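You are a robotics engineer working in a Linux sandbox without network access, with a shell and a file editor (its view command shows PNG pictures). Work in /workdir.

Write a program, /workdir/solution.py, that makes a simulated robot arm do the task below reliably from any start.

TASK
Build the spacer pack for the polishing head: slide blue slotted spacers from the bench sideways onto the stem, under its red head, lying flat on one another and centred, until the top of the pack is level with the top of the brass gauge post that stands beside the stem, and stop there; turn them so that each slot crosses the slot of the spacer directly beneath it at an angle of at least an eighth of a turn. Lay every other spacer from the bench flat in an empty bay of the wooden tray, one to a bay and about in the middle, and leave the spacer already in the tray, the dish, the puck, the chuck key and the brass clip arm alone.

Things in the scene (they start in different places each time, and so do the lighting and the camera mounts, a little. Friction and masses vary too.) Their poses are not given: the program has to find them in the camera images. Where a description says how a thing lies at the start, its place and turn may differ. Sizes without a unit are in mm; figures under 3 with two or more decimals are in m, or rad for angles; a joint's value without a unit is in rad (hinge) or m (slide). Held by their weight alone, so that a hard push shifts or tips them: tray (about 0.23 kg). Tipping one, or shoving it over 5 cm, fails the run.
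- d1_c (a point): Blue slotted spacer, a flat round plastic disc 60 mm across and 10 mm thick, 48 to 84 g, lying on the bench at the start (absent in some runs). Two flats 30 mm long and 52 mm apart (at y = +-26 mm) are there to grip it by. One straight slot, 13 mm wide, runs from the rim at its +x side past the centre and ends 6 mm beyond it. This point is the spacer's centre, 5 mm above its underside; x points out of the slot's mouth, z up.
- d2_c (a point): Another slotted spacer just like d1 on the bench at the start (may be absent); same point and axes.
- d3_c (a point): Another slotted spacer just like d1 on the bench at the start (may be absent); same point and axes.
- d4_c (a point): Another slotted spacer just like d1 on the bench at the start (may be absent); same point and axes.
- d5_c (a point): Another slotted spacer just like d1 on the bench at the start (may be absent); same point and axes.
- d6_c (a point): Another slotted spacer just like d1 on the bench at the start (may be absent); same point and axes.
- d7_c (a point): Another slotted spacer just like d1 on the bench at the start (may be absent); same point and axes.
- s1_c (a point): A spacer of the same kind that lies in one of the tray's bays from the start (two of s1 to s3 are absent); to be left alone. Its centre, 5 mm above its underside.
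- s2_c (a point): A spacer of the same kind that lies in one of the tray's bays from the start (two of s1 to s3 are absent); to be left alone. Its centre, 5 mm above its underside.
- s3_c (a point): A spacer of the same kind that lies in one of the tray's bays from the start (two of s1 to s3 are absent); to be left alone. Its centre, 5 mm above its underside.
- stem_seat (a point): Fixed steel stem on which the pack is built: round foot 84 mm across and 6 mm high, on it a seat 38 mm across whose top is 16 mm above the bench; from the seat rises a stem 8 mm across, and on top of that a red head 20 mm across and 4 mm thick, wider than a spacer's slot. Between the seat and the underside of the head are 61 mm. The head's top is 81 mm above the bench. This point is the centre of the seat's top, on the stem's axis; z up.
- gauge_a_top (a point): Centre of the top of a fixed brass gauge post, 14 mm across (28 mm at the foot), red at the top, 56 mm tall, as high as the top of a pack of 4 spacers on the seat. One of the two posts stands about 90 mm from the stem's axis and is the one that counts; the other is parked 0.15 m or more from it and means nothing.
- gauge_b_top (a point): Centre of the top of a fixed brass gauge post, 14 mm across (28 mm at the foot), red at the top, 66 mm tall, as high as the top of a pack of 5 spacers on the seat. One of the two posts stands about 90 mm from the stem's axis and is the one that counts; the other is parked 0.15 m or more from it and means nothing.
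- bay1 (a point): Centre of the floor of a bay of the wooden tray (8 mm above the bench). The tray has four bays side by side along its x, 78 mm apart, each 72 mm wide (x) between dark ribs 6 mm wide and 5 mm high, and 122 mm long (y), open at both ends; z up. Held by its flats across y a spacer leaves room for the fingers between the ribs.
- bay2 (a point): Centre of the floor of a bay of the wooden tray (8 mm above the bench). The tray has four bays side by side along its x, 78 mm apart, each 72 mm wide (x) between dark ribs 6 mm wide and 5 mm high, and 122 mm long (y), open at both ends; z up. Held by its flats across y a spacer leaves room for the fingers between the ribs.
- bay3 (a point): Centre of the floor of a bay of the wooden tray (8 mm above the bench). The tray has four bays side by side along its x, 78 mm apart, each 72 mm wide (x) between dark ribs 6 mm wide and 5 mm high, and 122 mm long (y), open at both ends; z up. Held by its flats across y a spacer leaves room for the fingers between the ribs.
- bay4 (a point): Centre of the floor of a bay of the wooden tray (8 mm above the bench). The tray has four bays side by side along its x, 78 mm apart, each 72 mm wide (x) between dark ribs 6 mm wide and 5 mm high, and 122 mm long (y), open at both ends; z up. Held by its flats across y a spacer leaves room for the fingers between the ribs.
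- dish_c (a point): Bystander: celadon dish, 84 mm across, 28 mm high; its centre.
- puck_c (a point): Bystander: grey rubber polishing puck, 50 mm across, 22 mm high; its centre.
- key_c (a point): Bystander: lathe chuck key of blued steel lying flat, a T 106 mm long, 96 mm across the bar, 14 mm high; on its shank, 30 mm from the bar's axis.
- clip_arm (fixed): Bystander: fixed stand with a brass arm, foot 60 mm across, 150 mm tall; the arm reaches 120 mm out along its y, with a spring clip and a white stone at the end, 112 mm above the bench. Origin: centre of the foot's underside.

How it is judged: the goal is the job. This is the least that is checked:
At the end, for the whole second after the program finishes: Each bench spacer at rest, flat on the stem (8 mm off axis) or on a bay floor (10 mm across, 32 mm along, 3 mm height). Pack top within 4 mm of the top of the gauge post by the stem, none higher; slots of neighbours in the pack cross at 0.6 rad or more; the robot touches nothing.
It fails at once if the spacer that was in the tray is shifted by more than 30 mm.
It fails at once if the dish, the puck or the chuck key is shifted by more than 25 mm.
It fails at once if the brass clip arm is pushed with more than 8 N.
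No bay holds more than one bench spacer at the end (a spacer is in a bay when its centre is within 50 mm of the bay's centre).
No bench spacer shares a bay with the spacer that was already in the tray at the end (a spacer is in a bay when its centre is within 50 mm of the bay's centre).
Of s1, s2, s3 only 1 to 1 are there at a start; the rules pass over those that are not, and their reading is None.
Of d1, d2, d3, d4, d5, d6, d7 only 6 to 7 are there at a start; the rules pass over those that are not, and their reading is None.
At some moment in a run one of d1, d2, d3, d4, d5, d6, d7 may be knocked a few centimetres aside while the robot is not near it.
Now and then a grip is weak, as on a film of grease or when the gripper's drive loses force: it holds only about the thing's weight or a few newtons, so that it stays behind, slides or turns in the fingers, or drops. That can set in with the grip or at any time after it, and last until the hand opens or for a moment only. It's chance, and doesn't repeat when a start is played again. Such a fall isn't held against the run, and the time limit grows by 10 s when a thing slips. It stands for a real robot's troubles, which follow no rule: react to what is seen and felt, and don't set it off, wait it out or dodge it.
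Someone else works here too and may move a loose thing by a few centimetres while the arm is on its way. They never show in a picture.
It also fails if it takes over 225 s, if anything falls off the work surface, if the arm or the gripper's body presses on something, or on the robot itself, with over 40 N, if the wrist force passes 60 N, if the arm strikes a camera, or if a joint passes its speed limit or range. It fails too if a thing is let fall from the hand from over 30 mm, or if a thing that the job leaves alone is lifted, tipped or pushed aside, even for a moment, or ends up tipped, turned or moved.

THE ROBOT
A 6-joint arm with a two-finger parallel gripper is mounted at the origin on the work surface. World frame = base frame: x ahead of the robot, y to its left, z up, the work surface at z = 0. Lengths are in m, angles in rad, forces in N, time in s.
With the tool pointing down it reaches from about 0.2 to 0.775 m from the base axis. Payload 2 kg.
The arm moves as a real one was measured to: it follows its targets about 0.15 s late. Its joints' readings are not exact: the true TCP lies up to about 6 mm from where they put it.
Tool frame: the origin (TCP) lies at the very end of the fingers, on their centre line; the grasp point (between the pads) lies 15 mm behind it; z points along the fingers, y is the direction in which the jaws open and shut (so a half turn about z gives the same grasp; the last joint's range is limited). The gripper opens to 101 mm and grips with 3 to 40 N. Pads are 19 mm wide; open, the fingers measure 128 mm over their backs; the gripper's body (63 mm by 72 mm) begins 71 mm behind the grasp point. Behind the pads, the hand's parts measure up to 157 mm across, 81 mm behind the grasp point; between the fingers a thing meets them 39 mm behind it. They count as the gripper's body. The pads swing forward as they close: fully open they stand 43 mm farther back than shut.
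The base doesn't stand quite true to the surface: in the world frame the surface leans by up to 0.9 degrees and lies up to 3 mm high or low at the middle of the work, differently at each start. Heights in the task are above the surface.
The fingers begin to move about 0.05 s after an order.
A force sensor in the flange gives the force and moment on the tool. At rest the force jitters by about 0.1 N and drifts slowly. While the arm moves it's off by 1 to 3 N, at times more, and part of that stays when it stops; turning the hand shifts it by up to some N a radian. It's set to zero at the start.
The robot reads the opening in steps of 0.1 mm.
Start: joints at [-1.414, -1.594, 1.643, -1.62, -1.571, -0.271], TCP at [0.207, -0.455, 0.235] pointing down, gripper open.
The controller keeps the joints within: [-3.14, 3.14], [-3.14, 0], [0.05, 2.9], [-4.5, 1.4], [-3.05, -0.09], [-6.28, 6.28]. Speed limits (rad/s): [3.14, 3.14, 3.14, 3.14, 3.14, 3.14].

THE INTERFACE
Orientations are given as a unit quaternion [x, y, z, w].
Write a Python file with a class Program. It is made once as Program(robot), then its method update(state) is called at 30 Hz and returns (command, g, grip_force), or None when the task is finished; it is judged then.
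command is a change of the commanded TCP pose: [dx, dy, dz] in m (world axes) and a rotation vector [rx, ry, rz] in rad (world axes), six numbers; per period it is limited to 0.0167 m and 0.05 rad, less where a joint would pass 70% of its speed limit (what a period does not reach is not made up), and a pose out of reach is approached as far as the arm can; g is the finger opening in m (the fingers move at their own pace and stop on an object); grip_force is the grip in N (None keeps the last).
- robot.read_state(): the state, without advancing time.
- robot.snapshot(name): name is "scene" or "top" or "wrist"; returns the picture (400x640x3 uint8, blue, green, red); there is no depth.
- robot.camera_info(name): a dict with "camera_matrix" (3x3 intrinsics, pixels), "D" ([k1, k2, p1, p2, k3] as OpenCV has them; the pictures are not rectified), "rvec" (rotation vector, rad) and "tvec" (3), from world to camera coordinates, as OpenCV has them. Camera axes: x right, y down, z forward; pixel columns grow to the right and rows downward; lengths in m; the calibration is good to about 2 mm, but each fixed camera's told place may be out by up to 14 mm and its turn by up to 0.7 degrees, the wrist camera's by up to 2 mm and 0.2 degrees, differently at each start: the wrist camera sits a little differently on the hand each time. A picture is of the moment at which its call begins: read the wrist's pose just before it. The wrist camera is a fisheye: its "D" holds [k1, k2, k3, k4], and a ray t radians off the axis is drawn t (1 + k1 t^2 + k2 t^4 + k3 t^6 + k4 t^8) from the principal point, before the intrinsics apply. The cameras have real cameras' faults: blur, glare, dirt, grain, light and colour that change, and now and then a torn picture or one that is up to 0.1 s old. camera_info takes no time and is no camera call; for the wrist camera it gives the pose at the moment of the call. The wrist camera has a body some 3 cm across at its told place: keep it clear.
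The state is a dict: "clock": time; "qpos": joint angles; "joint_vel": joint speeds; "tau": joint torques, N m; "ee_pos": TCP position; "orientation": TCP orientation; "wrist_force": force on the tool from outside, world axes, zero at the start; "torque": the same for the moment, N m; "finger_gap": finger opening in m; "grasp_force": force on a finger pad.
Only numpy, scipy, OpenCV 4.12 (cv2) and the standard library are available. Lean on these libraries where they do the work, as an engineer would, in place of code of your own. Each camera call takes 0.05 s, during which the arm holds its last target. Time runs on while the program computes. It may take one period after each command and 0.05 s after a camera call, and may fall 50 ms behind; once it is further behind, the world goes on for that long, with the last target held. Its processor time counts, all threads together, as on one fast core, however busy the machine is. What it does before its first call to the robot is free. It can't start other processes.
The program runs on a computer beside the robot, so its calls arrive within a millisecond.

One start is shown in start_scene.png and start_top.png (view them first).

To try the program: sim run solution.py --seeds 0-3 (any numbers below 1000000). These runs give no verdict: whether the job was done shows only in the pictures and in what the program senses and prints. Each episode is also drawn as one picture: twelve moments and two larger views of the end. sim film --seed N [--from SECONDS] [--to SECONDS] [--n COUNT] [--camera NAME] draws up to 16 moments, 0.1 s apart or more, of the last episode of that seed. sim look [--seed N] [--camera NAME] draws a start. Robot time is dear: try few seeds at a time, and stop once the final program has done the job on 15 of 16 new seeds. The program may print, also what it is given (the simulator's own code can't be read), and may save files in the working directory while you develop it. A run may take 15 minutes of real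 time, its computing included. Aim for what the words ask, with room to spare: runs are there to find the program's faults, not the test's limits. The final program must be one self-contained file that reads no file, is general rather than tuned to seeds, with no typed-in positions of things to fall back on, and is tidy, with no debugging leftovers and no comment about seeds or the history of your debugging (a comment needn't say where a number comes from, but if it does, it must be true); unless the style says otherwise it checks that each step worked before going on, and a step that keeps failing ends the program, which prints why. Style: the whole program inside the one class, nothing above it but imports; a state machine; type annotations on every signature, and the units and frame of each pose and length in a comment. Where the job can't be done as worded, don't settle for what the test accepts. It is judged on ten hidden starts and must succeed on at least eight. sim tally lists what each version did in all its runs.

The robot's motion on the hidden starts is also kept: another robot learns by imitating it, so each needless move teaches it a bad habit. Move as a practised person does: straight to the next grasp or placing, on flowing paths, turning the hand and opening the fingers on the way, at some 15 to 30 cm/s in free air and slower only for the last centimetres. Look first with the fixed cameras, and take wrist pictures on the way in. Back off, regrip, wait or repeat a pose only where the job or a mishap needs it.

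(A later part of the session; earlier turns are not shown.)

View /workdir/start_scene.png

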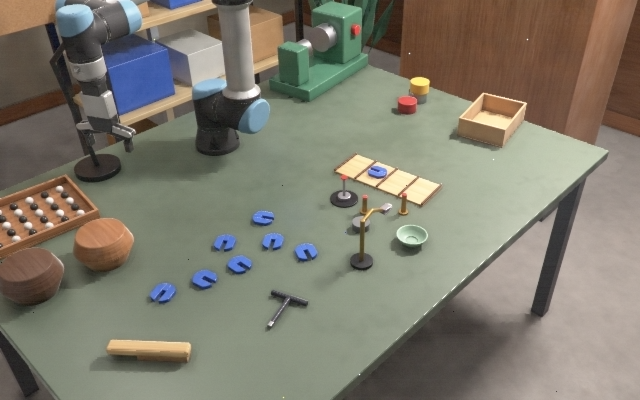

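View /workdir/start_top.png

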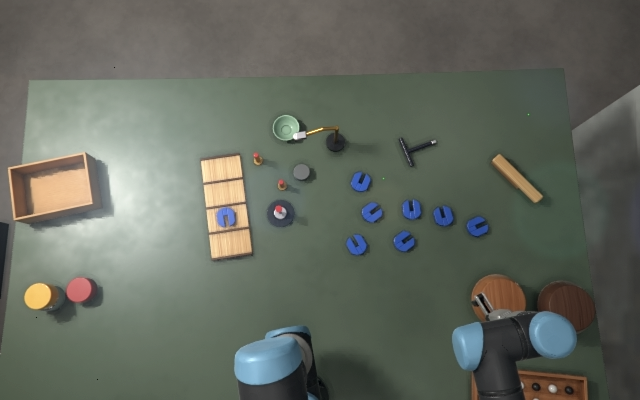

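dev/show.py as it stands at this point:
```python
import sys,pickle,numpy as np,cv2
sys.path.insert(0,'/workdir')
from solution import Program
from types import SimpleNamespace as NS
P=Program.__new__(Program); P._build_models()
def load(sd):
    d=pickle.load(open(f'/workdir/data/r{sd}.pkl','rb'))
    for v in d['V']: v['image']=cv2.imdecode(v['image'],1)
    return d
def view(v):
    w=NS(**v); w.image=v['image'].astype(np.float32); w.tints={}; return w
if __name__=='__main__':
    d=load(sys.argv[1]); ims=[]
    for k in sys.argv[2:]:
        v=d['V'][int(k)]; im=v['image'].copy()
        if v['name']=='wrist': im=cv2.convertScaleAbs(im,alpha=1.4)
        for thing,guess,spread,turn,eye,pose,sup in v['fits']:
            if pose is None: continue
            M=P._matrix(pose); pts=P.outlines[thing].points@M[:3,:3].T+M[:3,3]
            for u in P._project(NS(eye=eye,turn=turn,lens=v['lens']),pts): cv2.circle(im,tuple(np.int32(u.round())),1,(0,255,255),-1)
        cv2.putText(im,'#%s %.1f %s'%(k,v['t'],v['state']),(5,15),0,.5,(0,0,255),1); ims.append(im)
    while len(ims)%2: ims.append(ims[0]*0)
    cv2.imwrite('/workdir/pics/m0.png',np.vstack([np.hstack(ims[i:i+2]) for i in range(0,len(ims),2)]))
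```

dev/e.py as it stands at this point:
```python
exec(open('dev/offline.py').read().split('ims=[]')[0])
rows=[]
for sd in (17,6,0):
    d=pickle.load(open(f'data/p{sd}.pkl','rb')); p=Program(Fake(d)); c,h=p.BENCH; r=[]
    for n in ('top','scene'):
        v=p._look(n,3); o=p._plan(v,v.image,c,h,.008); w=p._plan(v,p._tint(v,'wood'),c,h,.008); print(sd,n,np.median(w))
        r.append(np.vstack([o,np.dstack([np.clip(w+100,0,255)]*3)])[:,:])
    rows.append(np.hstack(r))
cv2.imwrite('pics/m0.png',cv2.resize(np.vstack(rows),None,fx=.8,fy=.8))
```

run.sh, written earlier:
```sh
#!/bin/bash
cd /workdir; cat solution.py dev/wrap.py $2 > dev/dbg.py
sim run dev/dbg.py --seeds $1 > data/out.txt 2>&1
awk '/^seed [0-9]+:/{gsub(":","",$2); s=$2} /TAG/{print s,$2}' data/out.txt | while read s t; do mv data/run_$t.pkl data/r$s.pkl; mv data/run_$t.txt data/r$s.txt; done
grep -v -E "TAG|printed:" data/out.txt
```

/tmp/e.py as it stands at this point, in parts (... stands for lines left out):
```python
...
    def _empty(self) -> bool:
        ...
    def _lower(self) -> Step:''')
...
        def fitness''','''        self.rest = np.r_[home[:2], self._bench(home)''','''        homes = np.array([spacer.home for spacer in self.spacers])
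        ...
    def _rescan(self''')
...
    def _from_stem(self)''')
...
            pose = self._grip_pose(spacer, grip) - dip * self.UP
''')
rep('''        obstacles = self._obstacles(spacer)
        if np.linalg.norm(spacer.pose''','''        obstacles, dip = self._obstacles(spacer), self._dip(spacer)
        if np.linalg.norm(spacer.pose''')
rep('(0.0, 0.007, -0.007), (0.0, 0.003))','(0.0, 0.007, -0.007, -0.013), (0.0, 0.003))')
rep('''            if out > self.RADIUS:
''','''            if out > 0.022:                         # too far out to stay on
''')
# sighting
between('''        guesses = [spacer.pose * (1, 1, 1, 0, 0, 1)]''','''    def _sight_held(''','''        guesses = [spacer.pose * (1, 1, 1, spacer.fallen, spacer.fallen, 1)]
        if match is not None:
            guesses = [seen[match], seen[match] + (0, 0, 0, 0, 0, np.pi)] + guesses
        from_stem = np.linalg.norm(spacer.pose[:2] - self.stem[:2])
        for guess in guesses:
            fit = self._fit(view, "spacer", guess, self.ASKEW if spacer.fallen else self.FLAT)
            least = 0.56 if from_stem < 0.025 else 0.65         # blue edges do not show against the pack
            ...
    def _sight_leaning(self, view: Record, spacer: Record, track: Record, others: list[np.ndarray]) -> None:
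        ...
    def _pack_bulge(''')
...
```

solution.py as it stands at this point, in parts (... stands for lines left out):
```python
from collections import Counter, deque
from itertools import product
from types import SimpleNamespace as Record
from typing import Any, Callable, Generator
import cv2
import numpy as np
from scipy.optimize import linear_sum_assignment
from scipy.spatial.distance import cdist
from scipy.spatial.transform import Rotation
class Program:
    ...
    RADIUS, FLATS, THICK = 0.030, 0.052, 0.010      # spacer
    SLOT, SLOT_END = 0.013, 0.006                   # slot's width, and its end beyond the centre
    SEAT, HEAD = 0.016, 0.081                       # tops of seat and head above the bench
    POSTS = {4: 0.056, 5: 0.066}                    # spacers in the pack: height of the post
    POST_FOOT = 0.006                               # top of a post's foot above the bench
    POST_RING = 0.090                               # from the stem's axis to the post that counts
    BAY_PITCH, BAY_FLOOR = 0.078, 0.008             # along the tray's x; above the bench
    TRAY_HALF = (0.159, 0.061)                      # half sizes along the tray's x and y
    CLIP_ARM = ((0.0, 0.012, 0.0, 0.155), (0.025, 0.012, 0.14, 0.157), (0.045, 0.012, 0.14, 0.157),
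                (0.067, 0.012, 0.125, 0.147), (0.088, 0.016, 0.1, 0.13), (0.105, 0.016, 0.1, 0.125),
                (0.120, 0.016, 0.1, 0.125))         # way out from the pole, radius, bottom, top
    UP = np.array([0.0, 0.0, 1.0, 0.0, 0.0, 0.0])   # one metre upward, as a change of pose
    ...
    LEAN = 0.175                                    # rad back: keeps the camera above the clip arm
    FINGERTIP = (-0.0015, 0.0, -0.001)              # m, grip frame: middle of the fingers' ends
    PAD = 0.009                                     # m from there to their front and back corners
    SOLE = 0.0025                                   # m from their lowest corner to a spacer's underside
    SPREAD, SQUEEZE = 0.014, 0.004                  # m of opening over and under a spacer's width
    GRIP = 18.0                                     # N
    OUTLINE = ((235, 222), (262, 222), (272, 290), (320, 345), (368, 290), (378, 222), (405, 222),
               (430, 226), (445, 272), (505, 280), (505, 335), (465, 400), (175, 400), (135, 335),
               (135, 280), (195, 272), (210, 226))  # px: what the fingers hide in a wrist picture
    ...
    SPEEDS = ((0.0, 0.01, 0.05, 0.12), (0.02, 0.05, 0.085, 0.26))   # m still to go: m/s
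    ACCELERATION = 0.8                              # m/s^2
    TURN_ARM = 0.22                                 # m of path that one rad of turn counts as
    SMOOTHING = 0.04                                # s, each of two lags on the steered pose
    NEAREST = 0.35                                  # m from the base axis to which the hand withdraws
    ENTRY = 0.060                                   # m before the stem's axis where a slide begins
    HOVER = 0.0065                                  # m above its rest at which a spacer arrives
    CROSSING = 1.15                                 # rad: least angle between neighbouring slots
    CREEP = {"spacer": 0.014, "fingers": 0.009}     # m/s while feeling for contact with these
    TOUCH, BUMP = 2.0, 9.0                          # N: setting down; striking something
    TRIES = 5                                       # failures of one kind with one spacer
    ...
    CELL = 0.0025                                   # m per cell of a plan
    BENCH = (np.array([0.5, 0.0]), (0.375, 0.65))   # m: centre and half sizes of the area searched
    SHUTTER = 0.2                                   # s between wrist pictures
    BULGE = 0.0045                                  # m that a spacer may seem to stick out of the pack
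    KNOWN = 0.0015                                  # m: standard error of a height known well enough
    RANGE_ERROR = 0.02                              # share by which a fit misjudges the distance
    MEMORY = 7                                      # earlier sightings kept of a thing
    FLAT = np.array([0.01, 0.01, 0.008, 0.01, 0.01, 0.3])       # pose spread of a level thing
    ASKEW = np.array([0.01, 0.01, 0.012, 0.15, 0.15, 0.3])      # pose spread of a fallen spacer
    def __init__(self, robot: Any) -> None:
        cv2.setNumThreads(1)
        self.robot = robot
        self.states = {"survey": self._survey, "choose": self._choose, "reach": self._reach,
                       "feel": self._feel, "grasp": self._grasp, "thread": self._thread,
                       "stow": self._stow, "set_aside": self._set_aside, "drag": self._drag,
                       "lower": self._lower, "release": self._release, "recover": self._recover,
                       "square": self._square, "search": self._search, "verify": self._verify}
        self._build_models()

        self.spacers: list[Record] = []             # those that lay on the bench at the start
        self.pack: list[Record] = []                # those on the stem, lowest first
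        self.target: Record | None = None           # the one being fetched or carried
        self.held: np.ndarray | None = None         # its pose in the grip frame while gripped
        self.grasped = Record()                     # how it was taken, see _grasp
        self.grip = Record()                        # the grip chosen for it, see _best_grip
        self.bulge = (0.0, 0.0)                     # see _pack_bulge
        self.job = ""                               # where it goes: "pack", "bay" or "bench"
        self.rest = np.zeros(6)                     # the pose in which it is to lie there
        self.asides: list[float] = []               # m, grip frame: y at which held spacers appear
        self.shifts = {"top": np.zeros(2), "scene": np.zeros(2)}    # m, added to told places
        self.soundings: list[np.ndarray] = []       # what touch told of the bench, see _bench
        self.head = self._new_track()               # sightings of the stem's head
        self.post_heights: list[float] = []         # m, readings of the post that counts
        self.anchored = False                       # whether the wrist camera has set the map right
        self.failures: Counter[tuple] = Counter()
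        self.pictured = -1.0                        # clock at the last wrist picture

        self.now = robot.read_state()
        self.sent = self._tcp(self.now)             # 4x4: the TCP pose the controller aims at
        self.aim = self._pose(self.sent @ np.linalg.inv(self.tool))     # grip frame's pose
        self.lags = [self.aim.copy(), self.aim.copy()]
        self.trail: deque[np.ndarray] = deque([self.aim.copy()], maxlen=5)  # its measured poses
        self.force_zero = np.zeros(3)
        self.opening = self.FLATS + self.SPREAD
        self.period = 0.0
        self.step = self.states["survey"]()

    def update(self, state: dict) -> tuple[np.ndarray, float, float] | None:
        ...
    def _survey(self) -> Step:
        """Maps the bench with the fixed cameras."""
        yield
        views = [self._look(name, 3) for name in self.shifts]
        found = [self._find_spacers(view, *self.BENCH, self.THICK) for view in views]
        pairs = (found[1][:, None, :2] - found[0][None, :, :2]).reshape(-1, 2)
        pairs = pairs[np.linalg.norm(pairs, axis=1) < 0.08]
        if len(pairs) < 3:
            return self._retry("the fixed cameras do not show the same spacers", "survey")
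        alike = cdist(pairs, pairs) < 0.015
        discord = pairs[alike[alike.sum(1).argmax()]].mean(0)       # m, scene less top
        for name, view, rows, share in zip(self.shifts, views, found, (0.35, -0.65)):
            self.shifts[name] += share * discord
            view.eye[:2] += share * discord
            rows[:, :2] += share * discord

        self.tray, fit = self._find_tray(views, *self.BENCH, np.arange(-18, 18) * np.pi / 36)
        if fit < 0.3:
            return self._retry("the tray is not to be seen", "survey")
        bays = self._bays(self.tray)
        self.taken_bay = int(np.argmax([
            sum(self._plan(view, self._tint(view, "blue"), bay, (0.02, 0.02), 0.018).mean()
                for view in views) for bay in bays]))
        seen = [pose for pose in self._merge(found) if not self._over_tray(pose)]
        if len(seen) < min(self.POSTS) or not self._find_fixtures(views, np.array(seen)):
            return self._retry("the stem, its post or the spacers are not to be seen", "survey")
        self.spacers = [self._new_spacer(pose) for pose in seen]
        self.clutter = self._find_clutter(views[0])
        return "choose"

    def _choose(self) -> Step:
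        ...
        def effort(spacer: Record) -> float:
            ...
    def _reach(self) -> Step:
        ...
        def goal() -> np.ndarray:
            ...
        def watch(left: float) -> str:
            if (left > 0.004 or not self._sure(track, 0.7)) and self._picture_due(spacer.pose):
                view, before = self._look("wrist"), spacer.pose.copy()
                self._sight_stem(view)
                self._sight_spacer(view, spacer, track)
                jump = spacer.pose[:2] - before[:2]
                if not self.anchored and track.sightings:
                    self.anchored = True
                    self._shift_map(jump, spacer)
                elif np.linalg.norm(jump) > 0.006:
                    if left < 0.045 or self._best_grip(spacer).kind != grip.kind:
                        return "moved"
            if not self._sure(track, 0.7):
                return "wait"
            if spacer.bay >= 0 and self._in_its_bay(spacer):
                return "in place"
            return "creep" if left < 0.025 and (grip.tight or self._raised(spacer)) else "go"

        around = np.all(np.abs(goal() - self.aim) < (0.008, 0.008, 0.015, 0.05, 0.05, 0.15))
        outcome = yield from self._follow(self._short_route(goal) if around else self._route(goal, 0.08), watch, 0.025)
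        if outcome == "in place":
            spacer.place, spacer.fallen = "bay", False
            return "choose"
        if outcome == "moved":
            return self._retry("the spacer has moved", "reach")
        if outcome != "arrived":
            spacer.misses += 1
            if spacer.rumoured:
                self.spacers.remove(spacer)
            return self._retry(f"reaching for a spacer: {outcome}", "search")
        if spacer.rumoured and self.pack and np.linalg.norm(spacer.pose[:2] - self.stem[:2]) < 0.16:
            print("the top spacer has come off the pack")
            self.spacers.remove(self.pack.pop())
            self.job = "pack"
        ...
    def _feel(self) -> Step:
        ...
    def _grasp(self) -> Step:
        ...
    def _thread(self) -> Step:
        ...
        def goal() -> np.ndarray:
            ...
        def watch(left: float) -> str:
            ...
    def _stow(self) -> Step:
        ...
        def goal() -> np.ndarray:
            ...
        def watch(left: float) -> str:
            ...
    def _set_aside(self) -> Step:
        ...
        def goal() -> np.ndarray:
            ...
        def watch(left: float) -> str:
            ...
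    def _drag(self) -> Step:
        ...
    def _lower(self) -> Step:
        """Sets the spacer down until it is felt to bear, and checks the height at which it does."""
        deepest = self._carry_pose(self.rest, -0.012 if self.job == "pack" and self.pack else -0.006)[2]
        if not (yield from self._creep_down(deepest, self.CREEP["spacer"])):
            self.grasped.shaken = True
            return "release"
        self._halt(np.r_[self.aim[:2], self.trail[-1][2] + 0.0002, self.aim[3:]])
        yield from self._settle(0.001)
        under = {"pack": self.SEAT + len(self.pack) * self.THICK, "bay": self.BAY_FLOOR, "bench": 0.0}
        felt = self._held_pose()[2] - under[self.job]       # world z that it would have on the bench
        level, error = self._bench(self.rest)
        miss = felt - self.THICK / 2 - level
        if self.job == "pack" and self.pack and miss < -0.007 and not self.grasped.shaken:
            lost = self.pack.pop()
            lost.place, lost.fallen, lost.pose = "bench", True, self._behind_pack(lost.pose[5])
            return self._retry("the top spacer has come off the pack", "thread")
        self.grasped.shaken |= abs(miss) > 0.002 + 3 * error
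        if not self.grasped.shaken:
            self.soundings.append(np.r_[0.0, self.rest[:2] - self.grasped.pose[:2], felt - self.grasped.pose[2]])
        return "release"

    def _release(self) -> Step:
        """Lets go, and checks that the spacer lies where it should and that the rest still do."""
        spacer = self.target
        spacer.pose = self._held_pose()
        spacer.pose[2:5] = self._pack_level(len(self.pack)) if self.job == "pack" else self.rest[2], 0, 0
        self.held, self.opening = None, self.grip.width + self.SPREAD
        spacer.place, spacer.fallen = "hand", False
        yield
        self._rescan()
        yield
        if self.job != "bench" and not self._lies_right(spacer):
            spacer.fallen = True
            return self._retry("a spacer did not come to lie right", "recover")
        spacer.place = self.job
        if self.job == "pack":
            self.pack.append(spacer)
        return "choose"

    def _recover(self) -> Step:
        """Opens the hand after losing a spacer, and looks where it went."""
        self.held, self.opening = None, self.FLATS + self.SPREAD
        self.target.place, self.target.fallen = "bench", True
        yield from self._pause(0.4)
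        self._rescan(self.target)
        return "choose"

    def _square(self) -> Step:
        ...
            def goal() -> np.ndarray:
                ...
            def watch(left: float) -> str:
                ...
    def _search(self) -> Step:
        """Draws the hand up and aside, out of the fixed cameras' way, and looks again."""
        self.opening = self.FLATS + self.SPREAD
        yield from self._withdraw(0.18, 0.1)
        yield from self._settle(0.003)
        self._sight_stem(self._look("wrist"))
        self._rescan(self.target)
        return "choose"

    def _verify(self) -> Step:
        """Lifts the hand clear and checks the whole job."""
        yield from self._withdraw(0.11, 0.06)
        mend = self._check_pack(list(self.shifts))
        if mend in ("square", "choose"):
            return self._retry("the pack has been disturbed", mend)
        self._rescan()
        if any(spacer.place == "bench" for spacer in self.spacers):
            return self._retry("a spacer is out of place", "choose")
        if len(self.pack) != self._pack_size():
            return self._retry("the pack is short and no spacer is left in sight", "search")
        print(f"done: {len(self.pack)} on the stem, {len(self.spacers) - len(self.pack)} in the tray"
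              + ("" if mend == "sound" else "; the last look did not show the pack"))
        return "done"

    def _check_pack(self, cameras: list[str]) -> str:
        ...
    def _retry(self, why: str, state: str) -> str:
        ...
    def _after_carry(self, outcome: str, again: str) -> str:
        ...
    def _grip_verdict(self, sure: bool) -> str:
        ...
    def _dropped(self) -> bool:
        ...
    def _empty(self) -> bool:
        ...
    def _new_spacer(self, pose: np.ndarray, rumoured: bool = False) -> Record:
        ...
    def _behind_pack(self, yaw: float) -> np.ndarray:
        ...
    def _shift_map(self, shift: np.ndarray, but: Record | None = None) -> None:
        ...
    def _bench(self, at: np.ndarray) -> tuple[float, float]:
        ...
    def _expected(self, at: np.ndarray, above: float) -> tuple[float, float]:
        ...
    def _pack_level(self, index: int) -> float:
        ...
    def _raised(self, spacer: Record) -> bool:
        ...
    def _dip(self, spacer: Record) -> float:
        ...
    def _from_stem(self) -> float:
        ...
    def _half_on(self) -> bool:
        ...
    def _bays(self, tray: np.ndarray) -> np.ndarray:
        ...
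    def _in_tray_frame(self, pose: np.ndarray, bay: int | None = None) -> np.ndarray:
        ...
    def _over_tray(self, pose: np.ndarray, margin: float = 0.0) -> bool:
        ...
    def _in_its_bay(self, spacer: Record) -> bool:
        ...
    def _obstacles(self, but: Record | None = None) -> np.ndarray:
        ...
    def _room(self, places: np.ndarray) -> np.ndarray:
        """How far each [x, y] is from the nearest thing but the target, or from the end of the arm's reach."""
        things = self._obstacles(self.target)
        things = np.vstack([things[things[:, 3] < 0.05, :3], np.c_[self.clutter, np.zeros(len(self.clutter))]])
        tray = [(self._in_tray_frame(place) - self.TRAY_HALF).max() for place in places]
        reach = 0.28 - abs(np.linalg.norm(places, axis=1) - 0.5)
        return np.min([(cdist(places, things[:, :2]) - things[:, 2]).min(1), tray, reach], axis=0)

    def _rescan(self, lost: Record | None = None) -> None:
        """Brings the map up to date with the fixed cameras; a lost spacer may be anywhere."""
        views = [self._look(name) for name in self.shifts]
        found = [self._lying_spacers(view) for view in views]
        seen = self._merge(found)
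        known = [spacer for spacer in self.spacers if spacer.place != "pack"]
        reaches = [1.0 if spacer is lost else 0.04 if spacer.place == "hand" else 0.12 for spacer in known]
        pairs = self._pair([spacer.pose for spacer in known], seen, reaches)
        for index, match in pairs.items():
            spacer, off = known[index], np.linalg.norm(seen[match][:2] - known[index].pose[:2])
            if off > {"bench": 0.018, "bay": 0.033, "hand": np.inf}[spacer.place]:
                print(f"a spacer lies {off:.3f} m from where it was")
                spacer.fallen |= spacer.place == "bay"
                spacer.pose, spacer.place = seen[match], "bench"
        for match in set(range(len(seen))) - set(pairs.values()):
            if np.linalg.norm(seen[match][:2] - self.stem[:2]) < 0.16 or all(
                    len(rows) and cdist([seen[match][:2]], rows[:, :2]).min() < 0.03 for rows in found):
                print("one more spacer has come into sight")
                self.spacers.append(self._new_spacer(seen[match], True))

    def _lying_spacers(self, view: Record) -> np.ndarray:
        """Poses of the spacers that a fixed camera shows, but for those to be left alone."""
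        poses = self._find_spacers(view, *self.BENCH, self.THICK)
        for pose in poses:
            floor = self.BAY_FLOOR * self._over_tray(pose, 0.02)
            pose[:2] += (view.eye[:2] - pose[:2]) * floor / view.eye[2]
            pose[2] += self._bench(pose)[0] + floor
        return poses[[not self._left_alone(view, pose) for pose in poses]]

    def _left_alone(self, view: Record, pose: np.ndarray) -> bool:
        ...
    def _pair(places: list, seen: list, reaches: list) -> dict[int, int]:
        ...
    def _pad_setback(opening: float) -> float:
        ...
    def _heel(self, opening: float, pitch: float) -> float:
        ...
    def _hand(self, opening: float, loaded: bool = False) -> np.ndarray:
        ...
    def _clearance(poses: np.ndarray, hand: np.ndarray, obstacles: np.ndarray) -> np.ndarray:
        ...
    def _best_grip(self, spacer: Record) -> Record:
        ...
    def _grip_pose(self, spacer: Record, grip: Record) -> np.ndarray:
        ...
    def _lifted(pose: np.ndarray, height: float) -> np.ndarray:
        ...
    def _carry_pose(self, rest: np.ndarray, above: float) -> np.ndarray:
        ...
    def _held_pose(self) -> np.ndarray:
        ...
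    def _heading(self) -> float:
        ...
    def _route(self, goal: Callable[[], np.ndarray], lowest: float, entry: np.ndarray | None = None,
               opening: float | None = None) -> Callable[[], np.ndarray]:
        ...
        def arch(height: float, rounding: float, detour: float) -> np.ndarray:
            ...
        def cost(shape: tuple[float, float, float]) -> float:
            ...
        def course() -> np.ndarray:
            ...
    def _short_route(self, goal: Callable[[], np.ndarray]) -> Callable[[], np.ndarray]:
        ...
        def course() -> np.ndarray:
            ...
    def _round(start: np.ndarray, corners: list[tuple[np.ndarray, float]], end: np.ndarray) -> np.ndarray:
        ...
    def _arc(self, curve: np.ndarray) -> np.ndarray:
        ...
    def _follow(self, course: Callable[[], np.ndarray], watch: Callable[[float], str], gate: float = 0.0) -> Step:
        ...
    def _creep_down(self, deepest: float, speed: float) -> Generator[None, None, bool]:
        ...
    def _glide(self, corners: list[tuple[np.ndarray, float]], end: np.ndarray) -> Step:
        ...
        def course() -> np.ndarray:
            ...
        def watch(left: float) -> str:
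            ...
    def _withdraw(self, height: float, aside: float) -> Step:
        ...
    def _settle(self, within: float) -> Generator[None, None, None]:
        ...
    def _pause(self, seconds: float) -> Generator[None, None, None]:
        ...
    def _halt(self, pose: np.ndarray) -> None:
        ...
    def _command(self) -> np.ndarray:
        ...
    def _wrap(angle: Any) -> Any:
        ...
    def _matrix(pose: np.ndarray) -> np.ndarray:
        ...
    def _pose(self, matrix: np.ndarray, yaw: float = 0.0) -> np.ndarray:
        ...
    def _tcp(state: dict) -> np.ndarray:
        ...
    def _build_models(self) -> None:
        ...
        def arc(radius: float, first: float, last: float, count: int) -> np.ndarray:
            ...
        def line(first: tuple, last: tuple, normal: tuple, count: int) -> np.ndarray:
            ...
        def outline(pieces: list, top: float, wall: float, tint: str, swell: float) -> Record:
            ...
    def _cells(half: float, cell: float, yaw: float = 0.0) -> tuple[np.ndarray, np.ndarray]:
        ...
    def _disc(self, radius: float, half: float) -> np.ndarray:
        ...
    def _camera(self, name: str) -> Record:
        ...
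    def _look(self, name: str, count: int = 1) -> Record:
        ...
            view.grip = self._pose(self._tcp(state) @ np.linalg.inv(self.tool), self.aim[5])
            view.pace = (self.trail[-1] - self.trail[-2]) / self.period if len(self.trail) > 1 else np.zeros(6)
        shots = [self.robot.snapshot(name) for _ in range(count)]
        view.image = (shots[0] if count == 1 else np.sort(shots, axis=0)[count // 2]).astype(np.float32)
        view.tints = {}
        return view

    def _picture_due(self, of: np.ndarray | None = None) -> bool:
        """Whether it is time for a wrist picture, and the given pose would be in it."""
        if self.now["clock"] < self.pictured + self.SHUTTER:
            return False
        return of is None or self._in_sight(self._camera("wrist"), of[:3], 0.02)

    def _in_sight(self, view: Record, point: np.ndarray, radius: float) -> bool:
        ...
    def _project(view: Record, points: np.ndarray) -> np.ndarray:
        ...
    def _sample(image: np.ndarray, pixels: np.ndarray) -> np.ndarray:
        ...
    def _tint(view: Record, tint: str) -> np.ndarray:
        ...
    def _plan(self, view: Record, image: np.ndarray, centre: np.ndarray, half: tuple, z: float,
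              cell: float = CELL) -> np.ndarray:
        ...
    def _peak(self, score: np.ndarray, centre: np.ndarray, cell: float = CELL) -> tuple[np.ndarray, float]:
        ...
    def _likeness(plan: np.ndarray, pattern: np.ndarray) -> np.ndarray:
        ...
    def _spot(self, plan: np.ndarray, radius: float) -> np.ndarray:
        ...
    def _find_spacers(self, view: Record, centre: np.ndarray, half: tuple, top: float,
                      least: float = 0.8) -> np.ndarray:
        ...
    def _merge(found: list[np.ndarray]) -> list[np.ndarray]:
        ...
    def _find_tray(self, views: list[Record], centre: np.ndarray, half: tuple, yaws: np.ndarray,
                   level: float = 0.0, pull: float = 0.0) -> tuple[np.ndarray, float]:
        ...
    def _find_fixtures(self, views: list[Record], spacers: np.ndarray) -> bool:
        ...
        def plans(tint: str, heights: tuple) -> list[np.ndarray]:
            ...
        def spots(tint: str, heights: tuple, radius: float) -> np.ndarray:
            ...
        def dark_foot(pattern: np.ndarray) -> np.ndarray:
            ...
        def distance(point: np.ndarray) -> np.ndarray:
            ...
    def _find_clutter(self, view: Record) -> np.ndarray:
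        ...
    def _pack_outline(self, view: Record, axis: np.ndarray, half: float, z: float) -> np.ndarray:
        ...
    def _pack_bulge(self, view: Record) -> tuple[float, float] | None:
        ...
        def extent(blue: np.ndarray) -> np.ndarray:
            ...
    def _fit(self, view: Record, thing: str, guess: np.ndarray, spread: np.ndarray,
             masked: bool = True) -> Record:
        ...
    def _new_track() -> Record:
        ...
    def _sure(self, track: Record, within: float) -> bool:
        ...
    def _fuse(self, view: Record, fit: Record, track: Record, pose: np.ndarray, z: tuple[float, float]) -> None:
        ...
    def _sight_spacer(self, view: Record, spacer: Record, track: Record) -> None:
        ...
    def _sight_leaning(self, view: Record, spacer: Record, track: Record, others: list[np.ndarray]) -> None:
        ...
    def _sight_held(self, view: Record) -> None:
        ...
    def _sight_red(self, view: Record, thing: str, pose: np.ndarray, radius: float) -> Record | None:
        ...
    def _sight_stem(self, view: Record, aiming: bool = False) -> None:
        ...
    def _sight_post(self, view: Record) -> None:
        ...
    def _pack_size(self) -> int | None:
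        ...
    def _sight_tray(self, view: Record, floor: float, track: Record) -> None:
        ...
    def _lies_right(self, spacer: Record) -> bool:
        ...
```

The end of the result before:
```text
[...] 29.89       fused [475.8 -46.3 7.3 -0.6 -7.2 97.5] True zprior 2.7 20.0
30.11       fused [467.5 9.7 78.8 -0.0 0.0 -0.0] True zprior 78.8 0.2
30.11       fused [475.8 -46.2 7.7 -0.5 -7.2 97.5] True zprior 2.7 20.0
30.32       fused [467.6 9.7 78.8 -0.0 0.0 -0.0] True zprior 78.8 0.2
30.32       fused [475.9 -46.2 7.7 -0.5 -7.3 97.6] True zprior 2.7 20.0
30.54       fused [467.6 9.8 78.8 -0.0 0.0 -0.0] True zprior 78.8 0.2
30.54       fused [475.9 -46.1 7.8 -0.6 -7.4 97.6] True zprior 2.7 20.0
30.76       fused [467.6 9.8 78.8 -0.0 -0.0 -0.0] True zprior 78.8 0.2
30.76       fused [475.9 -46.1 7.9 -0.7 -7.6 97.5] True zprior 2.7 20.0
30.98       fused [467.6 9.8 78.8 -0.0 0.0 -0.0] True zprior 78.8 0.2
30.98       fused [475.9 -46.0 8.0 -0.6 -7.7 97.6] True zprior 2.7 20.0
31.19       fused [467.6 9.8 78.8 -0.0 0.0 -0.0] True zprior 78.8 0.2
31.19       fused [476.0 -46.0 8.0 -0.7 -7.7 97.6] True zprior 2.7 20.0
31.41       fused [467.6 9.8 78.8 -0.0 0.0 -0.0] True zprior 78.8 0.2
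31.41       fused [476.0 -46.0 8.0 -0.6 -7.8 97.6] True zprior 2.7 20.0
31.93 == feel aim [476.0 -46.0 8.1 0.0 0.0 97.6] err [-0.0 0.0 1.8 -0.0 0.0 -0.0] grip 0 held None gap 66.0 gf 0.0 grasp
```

```bash
cd /workdir && awk '$1>31.9' data/r3.txt | grep -E "==|RETRY|LIES|BULGE" | cut -c1-150; awk '$1>41' data/r3.txt | grep -E "spacer" | cut -c1-100| head; python3 - <<'EOF'
import sys; sys.path.insert(0,'dev')
from show import *
d=load(3)
for k,v in enumerate(d['V']):
    if v['name']!='wrist': print(k,v['name'],round(v['t'],1),end='; ')
EOF
python3 dev/show.py 3 76 77 80 81 
```

View /workdir/pics/m0.png

```text
31.93 == feel aim [476.0 -46.0 8.1 0.0 0.0 97.6] err [-0.0 0.0 1.8 -0.0 0.0 -0.0] grip 0 held None gap 66.0 gf 0.0 grasped {'shaken': True, 'askew': 0
33.46 == grasp aim [476.0 -46.0 3.7 0.0 0.0 97.6] err [0.0 -0.0 -7.6 -0.0 0.0 -0.0] grip 0 held None gap 66.0 gf 1.7 grasped {'shaken': True, 'askew':
33.92 RETRY a spacer leans drag
33.92 == drag aim [476.0 -46.0 3.7 0.0 0.0 97.6] err [0.2 -0.1 0.1 -0.0 0.0 -0.0] grip 0 held [0.1 -0.6 -0.1 0.0 -0.0 -0.0] gap 51.4 gf 17.7 grasped {
35.26 == recover aim [487.6 -89.4 3.9 0.0 -0.0 97.6] err [0.0 0.0 -0.3 0.0 0.0 0.0] grip 0 held [0.1 -0.6 -0.1 0.0 -0.0 -0.0] gap 51.4 gf 18.5 grasped
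35.66 == choose aim [487.6 -89.4 3.9 0.0 -0.0 97.6] err [-0.0 -0.0 -0.0 -0.0 -0.0 -0.0] grip 0 held None gap 66.0 gf 0.0 grasped {'shaken': np.True_, 
35.66 == reach aim [487.6 -89.4 3.9 0.0 -0.0 97.6] err [-0.0 -0.0 -0.0 -0.0 -0.0 -0.0] grip 0 held None gap 66.0 gf 0.0 grasped {'shaken': np.True_, '
36.09 == grasp aim [488.3 -89.6 2.7 0.0 -0.0 97.4] err [-0.7 0.2 1.2 -0.0 -0.0 0.2] grip 0 held None gap 66.0 gf 0.0 grasped {'shaken': np.True_, 'ask
36.33 == thread aim [488.3 -89.6 2.7 0.0 -0.0 97.4] err [0.1 -0.0 0.5 -0.0 0.0 0.0] grip 0 held [0.1 -0.6 -0.6 0.0 -0.0 -0.0] gap 51.4 gf 16.1 grasped
38.23 == lower aim [466.9 9.9 35.9 -0.0 0.0 98.6] err [0.8 -5.6 -0.0 0.0 -0.0 0.0] grip 0 held [-0.2 -0.6 -0.6 0.0 -0.0 -0.0] gap 51.2 gf 18.7 grasped
38.89 == release aim [466.9 9.9 29.5 -0.0 0.0 98.6] err [-0.0 0.0 -0.2 0.0 -0.0 -0.0] grip 0 held [-0.2 -0.6 -0.6 0.0 -0.0 -0.0] gap 51.2 gf 19.7 gras
39.06 LIES True pack off 1.0 [467.8 10.8 28.8 0.0 0.0 98.6]
39.06 == choose aim [466.9 9.9 29.5 -0.0 0.0 98.6] err [-0.0 0.0 -0.5 -0.0 0.0 -0.0] grip 0 held None gap 64.7 gf 0.0 grasped {'shaken': np.False_, 'a
39.06 == reach aim [466.9 9.9 29.5 -0.0 0.0 98.6] err [-0.0 0.0 -0.5 -0.0 0.0 -0.0] grip 0 held None gap 64.7 gf 0.0 grasped {'shaken': np.False_, 'as
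41.14    fit #122 spacer [370.8 7.3 0.1 0.1 -0.3 55.0] sup 0.01 shown 0.86
41.36    fit #123 spacer [371.2 7.3 -0.0 0.0 -0.3 55.0] sup 0.01 shown 0.86
41.58    fit #124 spacer [371.2 7.1 0.1 0.0 -0.3 55.0] sup 0.03 shown 0.81
41.79    fit #125 spacer [368.5 6.3 1.8 -0.1 -0.0 55.9] sup 0.03 shown 0.80
42.01    fit #126 spacer [370.8 4.4 1.5 0.0 -0.0 55.4] sup 0.01 shown 0.79
42.23    fit #127 spacer [370.0 5.0 1.7 0.0 0.0 55.0] sup 0.00 shown 0.82
42.44    fit #128 spacer [368.6 5.1 2.4 0.1 0.1 55.3] sup 0.03 shown 0.80
0 top 0.0; 1 scene 0.0; 26 top 8.4; 27 scene 8.4; 30 top 8.9; 31 scene 8.9; 47 top 17.8; 48 scene 17.8; 58 top 22.4; 59 scene 22.4; 66 top 24.5; 76 top 27.3; 77 scene 27.3; 80 top 27.8; 81 scene 27.8; 99 top 35.7; 100 scene 35.7; 111 top 38.9; 112 scene 38.9; 129 top 42.5; 130 scene 42.5;
```

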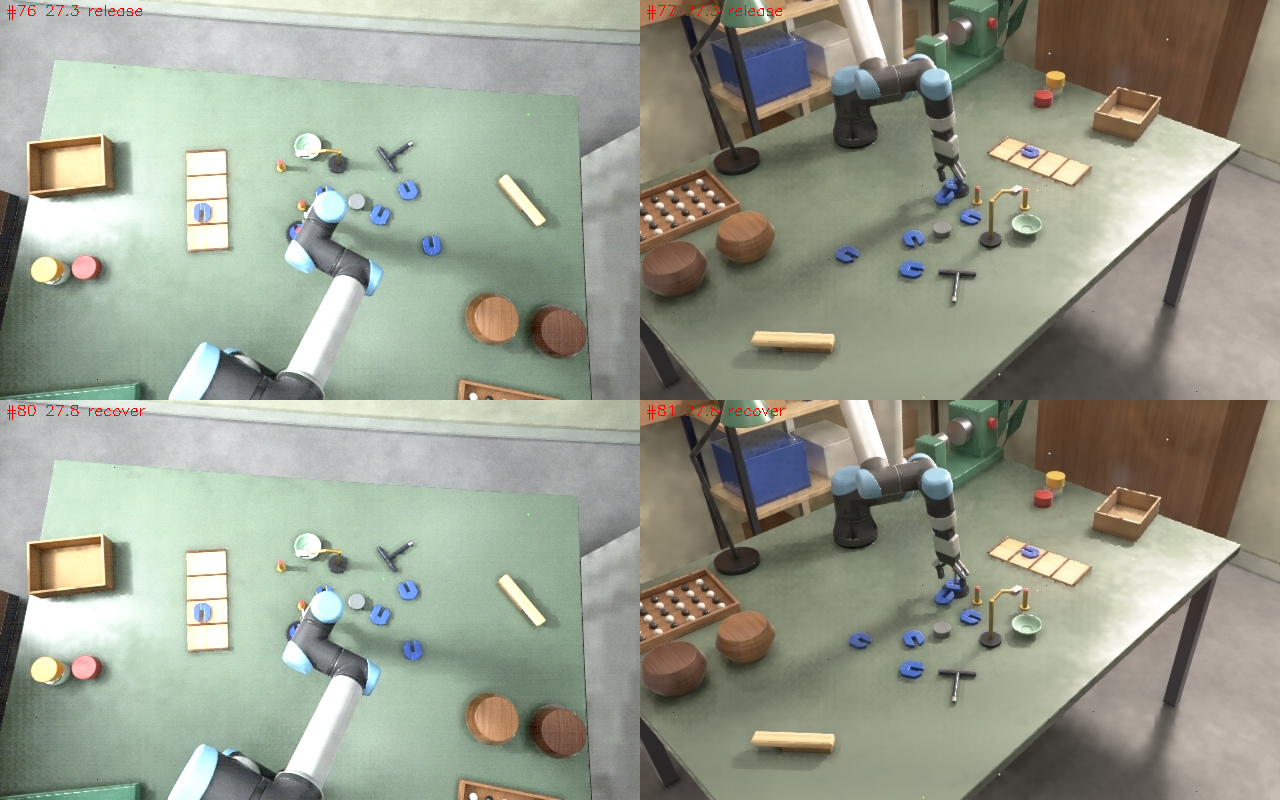

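```bash
cd /workdir && cat > /tmp/e.py <<'EOF'
exec(open('dev/ed.py').read())
rep('''        yield
        self._rescan()
        yield
        if self.job != "bench" and not self._lies_right(spacer):
            spacer.fallen = True
            return self._retry("a spacer did not come to lie right", "recover")
''','''        yield
        views = self._look_round()
        yield
        if self.job != "bench" and not self._lies_right(spacer):
            return self._retry("a spacer did not come to lie right", "recover")
        self._rescan(views)
''')
s=s.replace('self._rescan(self.target)','self._rescan(self._look_round(), self.target)')
rep('''        self._rescan()
        if any''','''        self._rescan(self._look_round())
        if any''')
rep('''    def _rescan(self, lost: Record | None = None) -> None:
        """Brings the map up to date with the fixed cameras; a lost spacer may be anywhere."""
        views = [self._look(name) for name in self.shifts]
''','''    def _rescan(self, views: list[Record], lost: Record | None = None) -> None:
        """Brings the map up to date with the fixed cameras' views; a lost spacer may be anywhere."""
        self.spacers = [spacer for spacer in self.spacers if not spacer.rumoured]
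''')
rep('''        views = [self._look(name, 3) for name in self.shifts]
''','''        views = self._look_round(3)
''')
rep('''    def _picture_due(''','''    def _look_round(self, count: int = 1) -> list[Record]:
        """The views of both fixed cameras."""
        return [self._look(name, count) for name in self.shifts]

    def _picture_due(''')
between('''        for match in set(range(len(seen)))''','''    def _lying_spacers''','''        for match in set(range(len(seen))) - set(pairs.values()):
            place = seen[match][:2]
            twice = all(len(rows) and cdist([place], rows[:, :2]).min() < 0.03 for rows in found)
            if twice or np.linalg.norm(place - self.stem[:2]) < 0.16:
                self._rumour(seen[match])

    def _rumour(self, pose: np.ndarray) -> bool:
        """Notes a spacer that has turned up, unless a close look there has shown none before."""
        if any(np.linalg.norm(pose[:2] - place) < 0.02 for place in self.refuted):
            return False
        print("one more spacer seems to lie on the bench")
        self.spacers.append(self._new_spacer(pose, True))
        return True

''')
rep('''            if out > 0.022:                         # too far out to stay on
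                self.spacers.append(self._new_spacer(self._behind_pack(yaw), True))
                return "choose"
''','''            if out > 0.022 and self._rumour(self._behind_pack(yaw)):    # too far out to stay on
                return "choose"
''')
rep('''            if spacer.rumoured:
                self.spacers.remove(spacer)
''','''            if spacer.rumoured and not track.sightings:
                self.refuted.append(spacer.pose[:2])
''')
rep('''            self.spacers.remove(self.pack.pop())
''','''            lost = self.pack.pop()
            self.spacers = [other for other in self.spacers if other is not lost]
''')
rep('''        self.target: Record | None = None ''','''        self.refuted: list[np.ndarray] = []         # [x, y] where a rumoured spacer proved not to be
        self.target: Record | None = None ''')
rep('''            return "creep" if left < 0.025 and (grip.tight or self._raised(spacer)) else "go"''',
'''            return "creep" if left < (0.02 if grip.tight else 0.006 * self._raised(spacer)) else "go"''')
save()
EOF
python3 /tmp/e.py
echo "[('short',1,0.014,True),('drop',2,0.042),('drop',3,0.055),('tray',0,0.022,0.0)]" > dev/inj.txt; dev/run.sh 3 dev/inj.py; grep -E "==|RETRY|LIES|BULGE" data/r3.txt | cut -c1-100
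```

```text
seed 3: ran (79.88 s, 0.6 s of it while the program computed)
  peaks (forces smoothed over 0.04 s; joint_speed as a share of its limit): {'wrist_N': 13.63, 'joint_speed': 0.41}; upsets: ['d1 was moved 25 mm at 2.5 s', 'd7 knocked at 27.6 s']
    a spacer lies 0.024 m from where it was
    INJECT ('short', 1, 0.014, True) 15.4083
    one more spacer seems to lie on the bench
    19.1 s: reaching for a spacer: not seen clearly
    INJECT ('drop', 2, 0.042) 26.1583
    26.7 s: a spacer did not come to lie right
    a spacer lies 0.066 m from where it was
    a spacer lies 0.070 m from where it was
    35.4 s: the pack has been disturbed
    INJECT ('drop', 3, 0.055) 46.0083
    46.5 s: a spacer did not come to lie right
    INJECT ('tray', 0, 0.022, 0.0) 60.4917
    61.0 s: a spacer did not come to lie right
    done: 4 on the stem, 2 in the tray
    post [55.  55.2 55.5 55.5 55.4 57.1 55.5 55.3 56.  55.5 55.4 55.5 55.5 55.7 56.8] 4
    soundings [1. 0. 0. 0. 0.] res [ 0.  -0.3 -0.1  0.3  0.1] pack yaw [ 32.  98.  32. -42.] off [2.2 3.6 1.  0.7]
seed 3 drawn, picture: /workdir/pics/film_47_3.png
1 run
0.03 == choose aim [208.1 -456.4 244.0 0.0 10.0 -65.5] err [-0.0 -0.0 0.0 -0.0 -0.0 -0.0] grip None 
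0.03 == reach aim [208.1 -456.4 244.0 0.0 10.0 -65.5] err [-0.0 -0.0 0.0 -0.0 -0.0 -0.0] grip None h
3.89 == feel aim [378.6 -320.0 0.2 0.0 -0.0 30.5] err [-0.1 -0.1 5.4 0.0 0.0 0.1] grip 0 held None g
4.89 == grasp aim [378.6 -320.0 0.6 0.0 -0.0 30.5] err [0.0 -0.0 -7.6 -0.0 -0.0 -0.0] grip 0 held No
5.36 == thread aim [378.6 -320.0 0.6 0.0 -0.0 30.5] err [0.1 -0.2 0.1 -0.0 -0.0 0.0] grip 0 held [-0
8.61 == lower aim [468.7 8.3 28.7 -0.0 -0.0 31.9] err [-5.0 -3.1 -0.1 0.0 0.0 0.0] grip 0 held [0.1 
9.47 == release aim [468.7 8.3 19.6 -0.0 -0.0 31.9] err [-0.0 0.0 -0.2 0.0 0.0 0.0] grip 0 held [0.1
9.64 LIES True pack off 0.8 [469.9 7.8 19.1 0.0 0.0 31.9]
9.64 == choose aim [468.7 8.3 19.6 -0.0 -0.0 31.9] err [-0.0 0.0 -0.5 0.0 0.0 -0.0] grip 0 held None
9.64 == reach aim [468.7 8.3 19.6 -0.0 -0.0 31.9] err [-0.0 0.0 -0.5 0.0 0.0 -0.0] grip 0 held None 
11.61 == grasp aim [480.1 -88.9 2.5 0.0 -0.0 24.9] err [0.0 -0.0 5.5 0.0 0.0 -0.0] grip 0 held None 
11.61 BULGE #34 top 1 32 0.4
12.03 == thread aim [480.1 -88.9 2.5 0.0 -0.0 24.9] err [0.2 -0.1 0.3 -0.0 -0.0 -0.0] grip 0 held [-
14.71 == lower aim [469.0 -4.2 36.1 -0.0 -0.0 98.4] err [0.8 -6.0 -0.0 0.0 -0.0 0.0] grip 0 held [0.
15.41 == release aim [469.0 -4.2 29.2 -0.0 -0.0 98.4] err [0.0 -0.0 -0.2 -0.0 0.0 -0.0] grip 0 held 
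15.57 LIES False pack off 13.4 [469.8 -3.4 29.1 0.0 0.0 98.4]
15.57 == choose aim [469.0 -4.2 29.2 -0.0 -0.0 98.4] err [-0.0 0.0 -0.5 0.0 -0.0 0.0] grip 0 held No
15.57 == reach aim [469.0 -4.2 29.2 -0.0 -0.0 98.4] err [-0.0 0.0 -0.5 0.0 -0.0 0.0] grip 0 held Non
19.06 RETRY reaching for a spacer: not seen clearly search
19.06 == search aim [375.0 -10.0 27.5 0.0 0.0 55.0] err [-0.0 -0.0 0.0 -0.0 0.0 0.0] grip 0 held Non
20.79 == choose aim [349.9 -9.3 180.0 0.0 0.0 55.0] err [2.3 -0.1 -0.3 -0.0 0.0 -0.0] grip 0 held No
20.79 == reach aim [349.9 -9.3 180.0 0.0 0.0 55.0] err [2.3 -0.1 -0.3 -0.0 0.0 -0.0] grip 0 held Non
23.61 == grasp aim [596.1 -61.2 3.4 0.0 -0.0 11.0] err [0.0 -0.0 5.8 -0.0 -0.0 -0.1] grip 0 held Non
23.61 BULGE #78 top 2 None
24.02 == thread aim [596.1 -61.2 3.4 0.0 -0.0 11.0] err [0.2 -0.1 0.3 -0.0 -0.0 -0.0] grip 0 held [-
26.51 == release aim [463.4 6.7 45.9 -0.0 -0.0 12.7] err [-10.0 -2.3 0.0 -0.0 0.0 -0.0] grip 0 held 
26.68 LIES False pack off 15.9 [453.6 3.8 39.0 0.0 0.0 12.7]
26.68 RETRY a spacer did not come to lie right recover
26.68 == recover aim [463.4 6.7 45.9 -0.0 -0.0 12.7] err [-2.9 -0.7 0.0 0.0 0.0 0.0] grip 0 held Non
27.07 == choose aim [463.4 6.7 45.9 -0.0 -0.0 12.7] err [-0.1 -0.0 -0.0 0.0 0.0 0.0] grip 0 held Non
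27.07 == reach aim [463.4 6.7 45.9 -0.0 -0.0 12.7] err [-0.1 -0.0 -0.0 0.0 0.0 0.0] grip 0 held None
29.24 == grasp aim [385.9 5.2 2.7 0.0 -0.0 50.2] err [-0.0 0.0 5.6 0.0 0.0 0.0] grip 0 held None gap
29.64 == thread aim [385.9 5.2 2.7 0.0 -0.0 50.2] err [0.3 -0.1 0.3 -0.0 -0.0 -0.0] grip 0 held [-0.
31.82 == lower aim [468.2 8.1 45.9 -0.0 -0.0 32.4] err [-5.3 -3.3 -0.0 0.0 0.0 0.0] grip 0 held [0.7
32.39 == release aim [468.2 8.1 40.9 -0.0 -0.0 32.4] err [-0.1 0.0 -0.2 0.0 0.0 0.0] grip 0 held [0.
32.56 LIES True pack off 0.8 [468.7 7.2 39.2 0.0 0.0 32.4]
32.56 == choose aim [468.2 8.1 40.9 -0.0 -0.0 32.4] err [-0.0 0.0 -0.5 0.0 0.0 0.0] grip 0 held None
32.56 == reach aim [468.2 8.1 40.9 -0.0 -0.0 32.4] err [-0.0 0.0 -0.5 0.0 0.0 0.0] grip 0 held None 
35.39 == grasp aim [546.8 -237.7 3.2 0.0 -0.0 -25.0] err [-0.1 0.0 6.1 0.0 0.0 -0.0] grip 0 held Non
35.39 BULGE #121 top 3 98 13.5
35.39 BULGE #122 top 3 98 13.0
35.39 RETRY the pack has been disturbed square
35.39 == square aim [546.8 -237.7 3.2 0.0 -0.0 -25.0] err [-0.1 0.0 6.1 0.0 0.0 -0.0] grip 0 held No
39.83 == choose aim [474.9 -41.5 35.4 0.0 0.0 98.4] err [-0.7 5.1 0.0 -0.0 0.0 0.0] grip 0 held None
39.83 == reach aim [474.9 -41.5 35.4 0.0 0.0 98.4] err [-0.7 5.1 0.0 -0.0 0.0 0.0] grip 0 held None 
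43.27 == grasp aim [545.9 -237.1 3.2 0.0 -0.0 -25.2] err [-0.0 0.0 5.2 0.0 0.0 -0.0] grip 0 held Non
43.27 BULGE #140 top 3 98 -1.0
43.66 == thread aim [545.9 -237.1 3.2 0.0 -0.0 -25.2] err [0.2 -0.1 0.4 -0.0 -0.0 -0.0] grip 0 held 
46.36 == release aim [456.9 15.6 56.1 -0.0 -0.0 -36.0] err [-10.0 7.4 0.1 -0.0 0.0 0.0] grip 0 held 
46.52 LIES False pack off 27.3 [446.5 22.5 49.1 0.0 0.0 -36.0]
46.52 RETRY a spacer did not come to lie right recover
46.52 == recover aim [456.9 15.6 56.1 -0.0 -0.0 -36.0] err [-3.0 2.1 0.0 -0.0 0.0 -0.0] grip 0 held 
46.92 == choose aim [456.9 15.6 56.1 -0.0 -0.0 -36.0] err [-0.1 0.1 -0.0 -0.0 -0.0 -0.0] grip 0 held
46.92 == reach aim [456.9 15.6 56.1 -0.0 -0.0 -36.0] err [-0.1 0.1 -0.0 -0.0 -0.0 -0.0] grip 0 held 
48.76 == feel aim [413.6 49.3 4.4 0.0 -0.0 -44.0] err [-0.0 0.0 1.6 -0.0 0.0 0.0] grip 0 held None g
49.96 == grasp aim [413.6 49.3 3.0 0.0 -0.0 -44.0] err [0.0 -0.0 -7.6 0.0 -0.0 0.0] grip 0 held None
50.42 == thread aim [413.6 49.3 3.0 0.0 -0.0 -44.0] err [0.2 -0.0 0.1 0.0 -0.0 0.0] grip 0 held [-0.
52.58 == lower aim [468.5 6.9 54.6 0.0 -0.0 -42.2] err [-3.9 3.6 -0.0 -0.0 0.0 -0.0] grip 0 held [0.
53.11 == release aim [468.5 6.9 50.2 0.0 -0.0 -42.2] err [0.0 -0.0 -0.2 -0.0 -0.0 0.0] grip 0 held [
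53.27 LIES True pack off 0.7 [469.0 6.3 49.1 0.0 0.0 -42.2]
53.27 == choose aim [468.5 6.9 50.2 0.0 -0.0 -42.2] err [-0.0 0.0 -0.5 -0.0 0.0 -0.0] grip 0 held No
53.27 == reach aim [468.5 6.9 50.2 0.0 -0.0 -42.2] err [-0.0 0.0 -0.5 -0.0 0.0 -0.0] grip 0 held Non
56.36 == grasp aim [441.5 -330.8 1.4 0.0 -0.0 10.1] err [-0.0 -0.0 6.0 0.0 0.0 -0.0] grip 0 held Non
56.76 == stow aim [441.5 -330.8 1.4 0.0 -0.0 10.1] err [0.2 -0.2 0.4 -0.0 -0.0 -0.0] grip 0 held [-0
60.69 == lower aim [441.8 289.0 20.2 -0.0 -0.0 8.3] err [13.8 2.0 5.2 -0.0 0.0 -0.0] grip 0 held [0.
60.86 == release aim [441.8 289.0 17.8 -0.0 -0.0 8.3] err [2.6 0.4 3.2 -0.0 0.0 0.0] grip 0 held [0.
61.02 LIES False bay off 20.5 [462.2 291.4 12.2 0.0 0.0 8.3]
61.02 RETRY a spacer did not come to lie right recover
61.02 == recover aim [441.8 289.0 17.8 -0.0 -0.0 8.3] err [0.3 0.1 0.9 -0.0 0.0 0.0] grip 0 held Non
61.42 == choose aim [441.8 289.0 17.8 -0.0 -0.0 8.3] err [-0.0 -0.0 0.0 -0.0 0.0 -0.0] grip 0 held N
61.42 == reach aim [441.8 289.0 17.8 -0.0 -0.0 8.3] err [-0.0 -0.0 0.0 -0.0 0.0 -0.0] grip 0 held No
63.31 == feel aim [462.6 291.4 16.7 0.0 -0.0 8.3] err [-0.0 -0.0 1.7 -0.0 0.0 0.0] grip 0 held None 
64.81 == grasp aim [462.6 291.4 12.6 0.0 -0.0 8.3] err [0.0 0.0 -7.6 0.0 -0.0 -0.0] grip 0 held None
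65.28 == stow aim [462.6 291.4 12.6 0.0 -0.0 8.3] err [0.1 0.1 0.1 0.0 -0.0 0.0] grip 0 held [-0.1 -
66.62 == lower aim [442.4 289.6 16.0 0.0 -0.0 8.3] err [-0.0 -0.0 5.8 -0.0 0.0 -0.0] grip 0 held [0.
67.12 == release aim [442.4 289.6 12.0 0.0 -0.0 8.3] err [0.0 0.0 -0.2 -0.0 -0.0 -0.0] grip 0 held [
67.29 LIES True bay off 0.3 [443.0 289.0 12.0 0.0 0.0 8.3]
67.29 == choose aim [442.4 289.6 12.0 0.0 -0.0 8.3] err [-0.0 -0.0 -0.6 -0.0 0.0 0.0] grip 0 held No
67.29 == reach aim [442.4 289.6 12.0 0.0 -0.0 8.3] err [-0.0 -0.0 -0.6 -0.0 0.0 0.0] grip 0 held Non
71.22 == grasp aim [631.7 -320.3 4.0 0.0 -0.0 27.4] err [0.1 -0.1 6.1 -0.0 0.0 -0.1] grip 0 held Non
71.62 == stow aim [631.7 -320.3 4.0 0.0 -0.0 27.4] err [0.1 -0.1 0.4 -0.0 -0.0 -0.0] grip 0 held [-0
75.59 == lower aim [597.6 310.6 22.1 -0.0 -0.0 7.6] err [-0.1 -0.0 6.2 -0.0 0.0 0.0] grip 0 held [-0
76.33 == release aim [597.6 310.6 15.0 -0.0 -0.0 7.6] err [0.1 0.0 -0.2 0.0 -0.0 0.0] grip 0 held [-
76.49 LIES True bay off 1.3 [598.7 310.1 14.2 0.0 0.0 7.6]
76.49 == choose aim [597.6 310.6 15.0 -0.0 -0.0 7.6] err [-0.0 -0.0 -0.6 -0.0 0.0 0.0] grip 0 held N
76.49 == verify aim [597.6 310.6 15.0 -0.0 -0.0 7.6] err [-0.0 -0.0 -0.6 -0.0 0.0 0.0] grip 0 held N
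78.04 BULGE #230 top 4 -42 1.4
```

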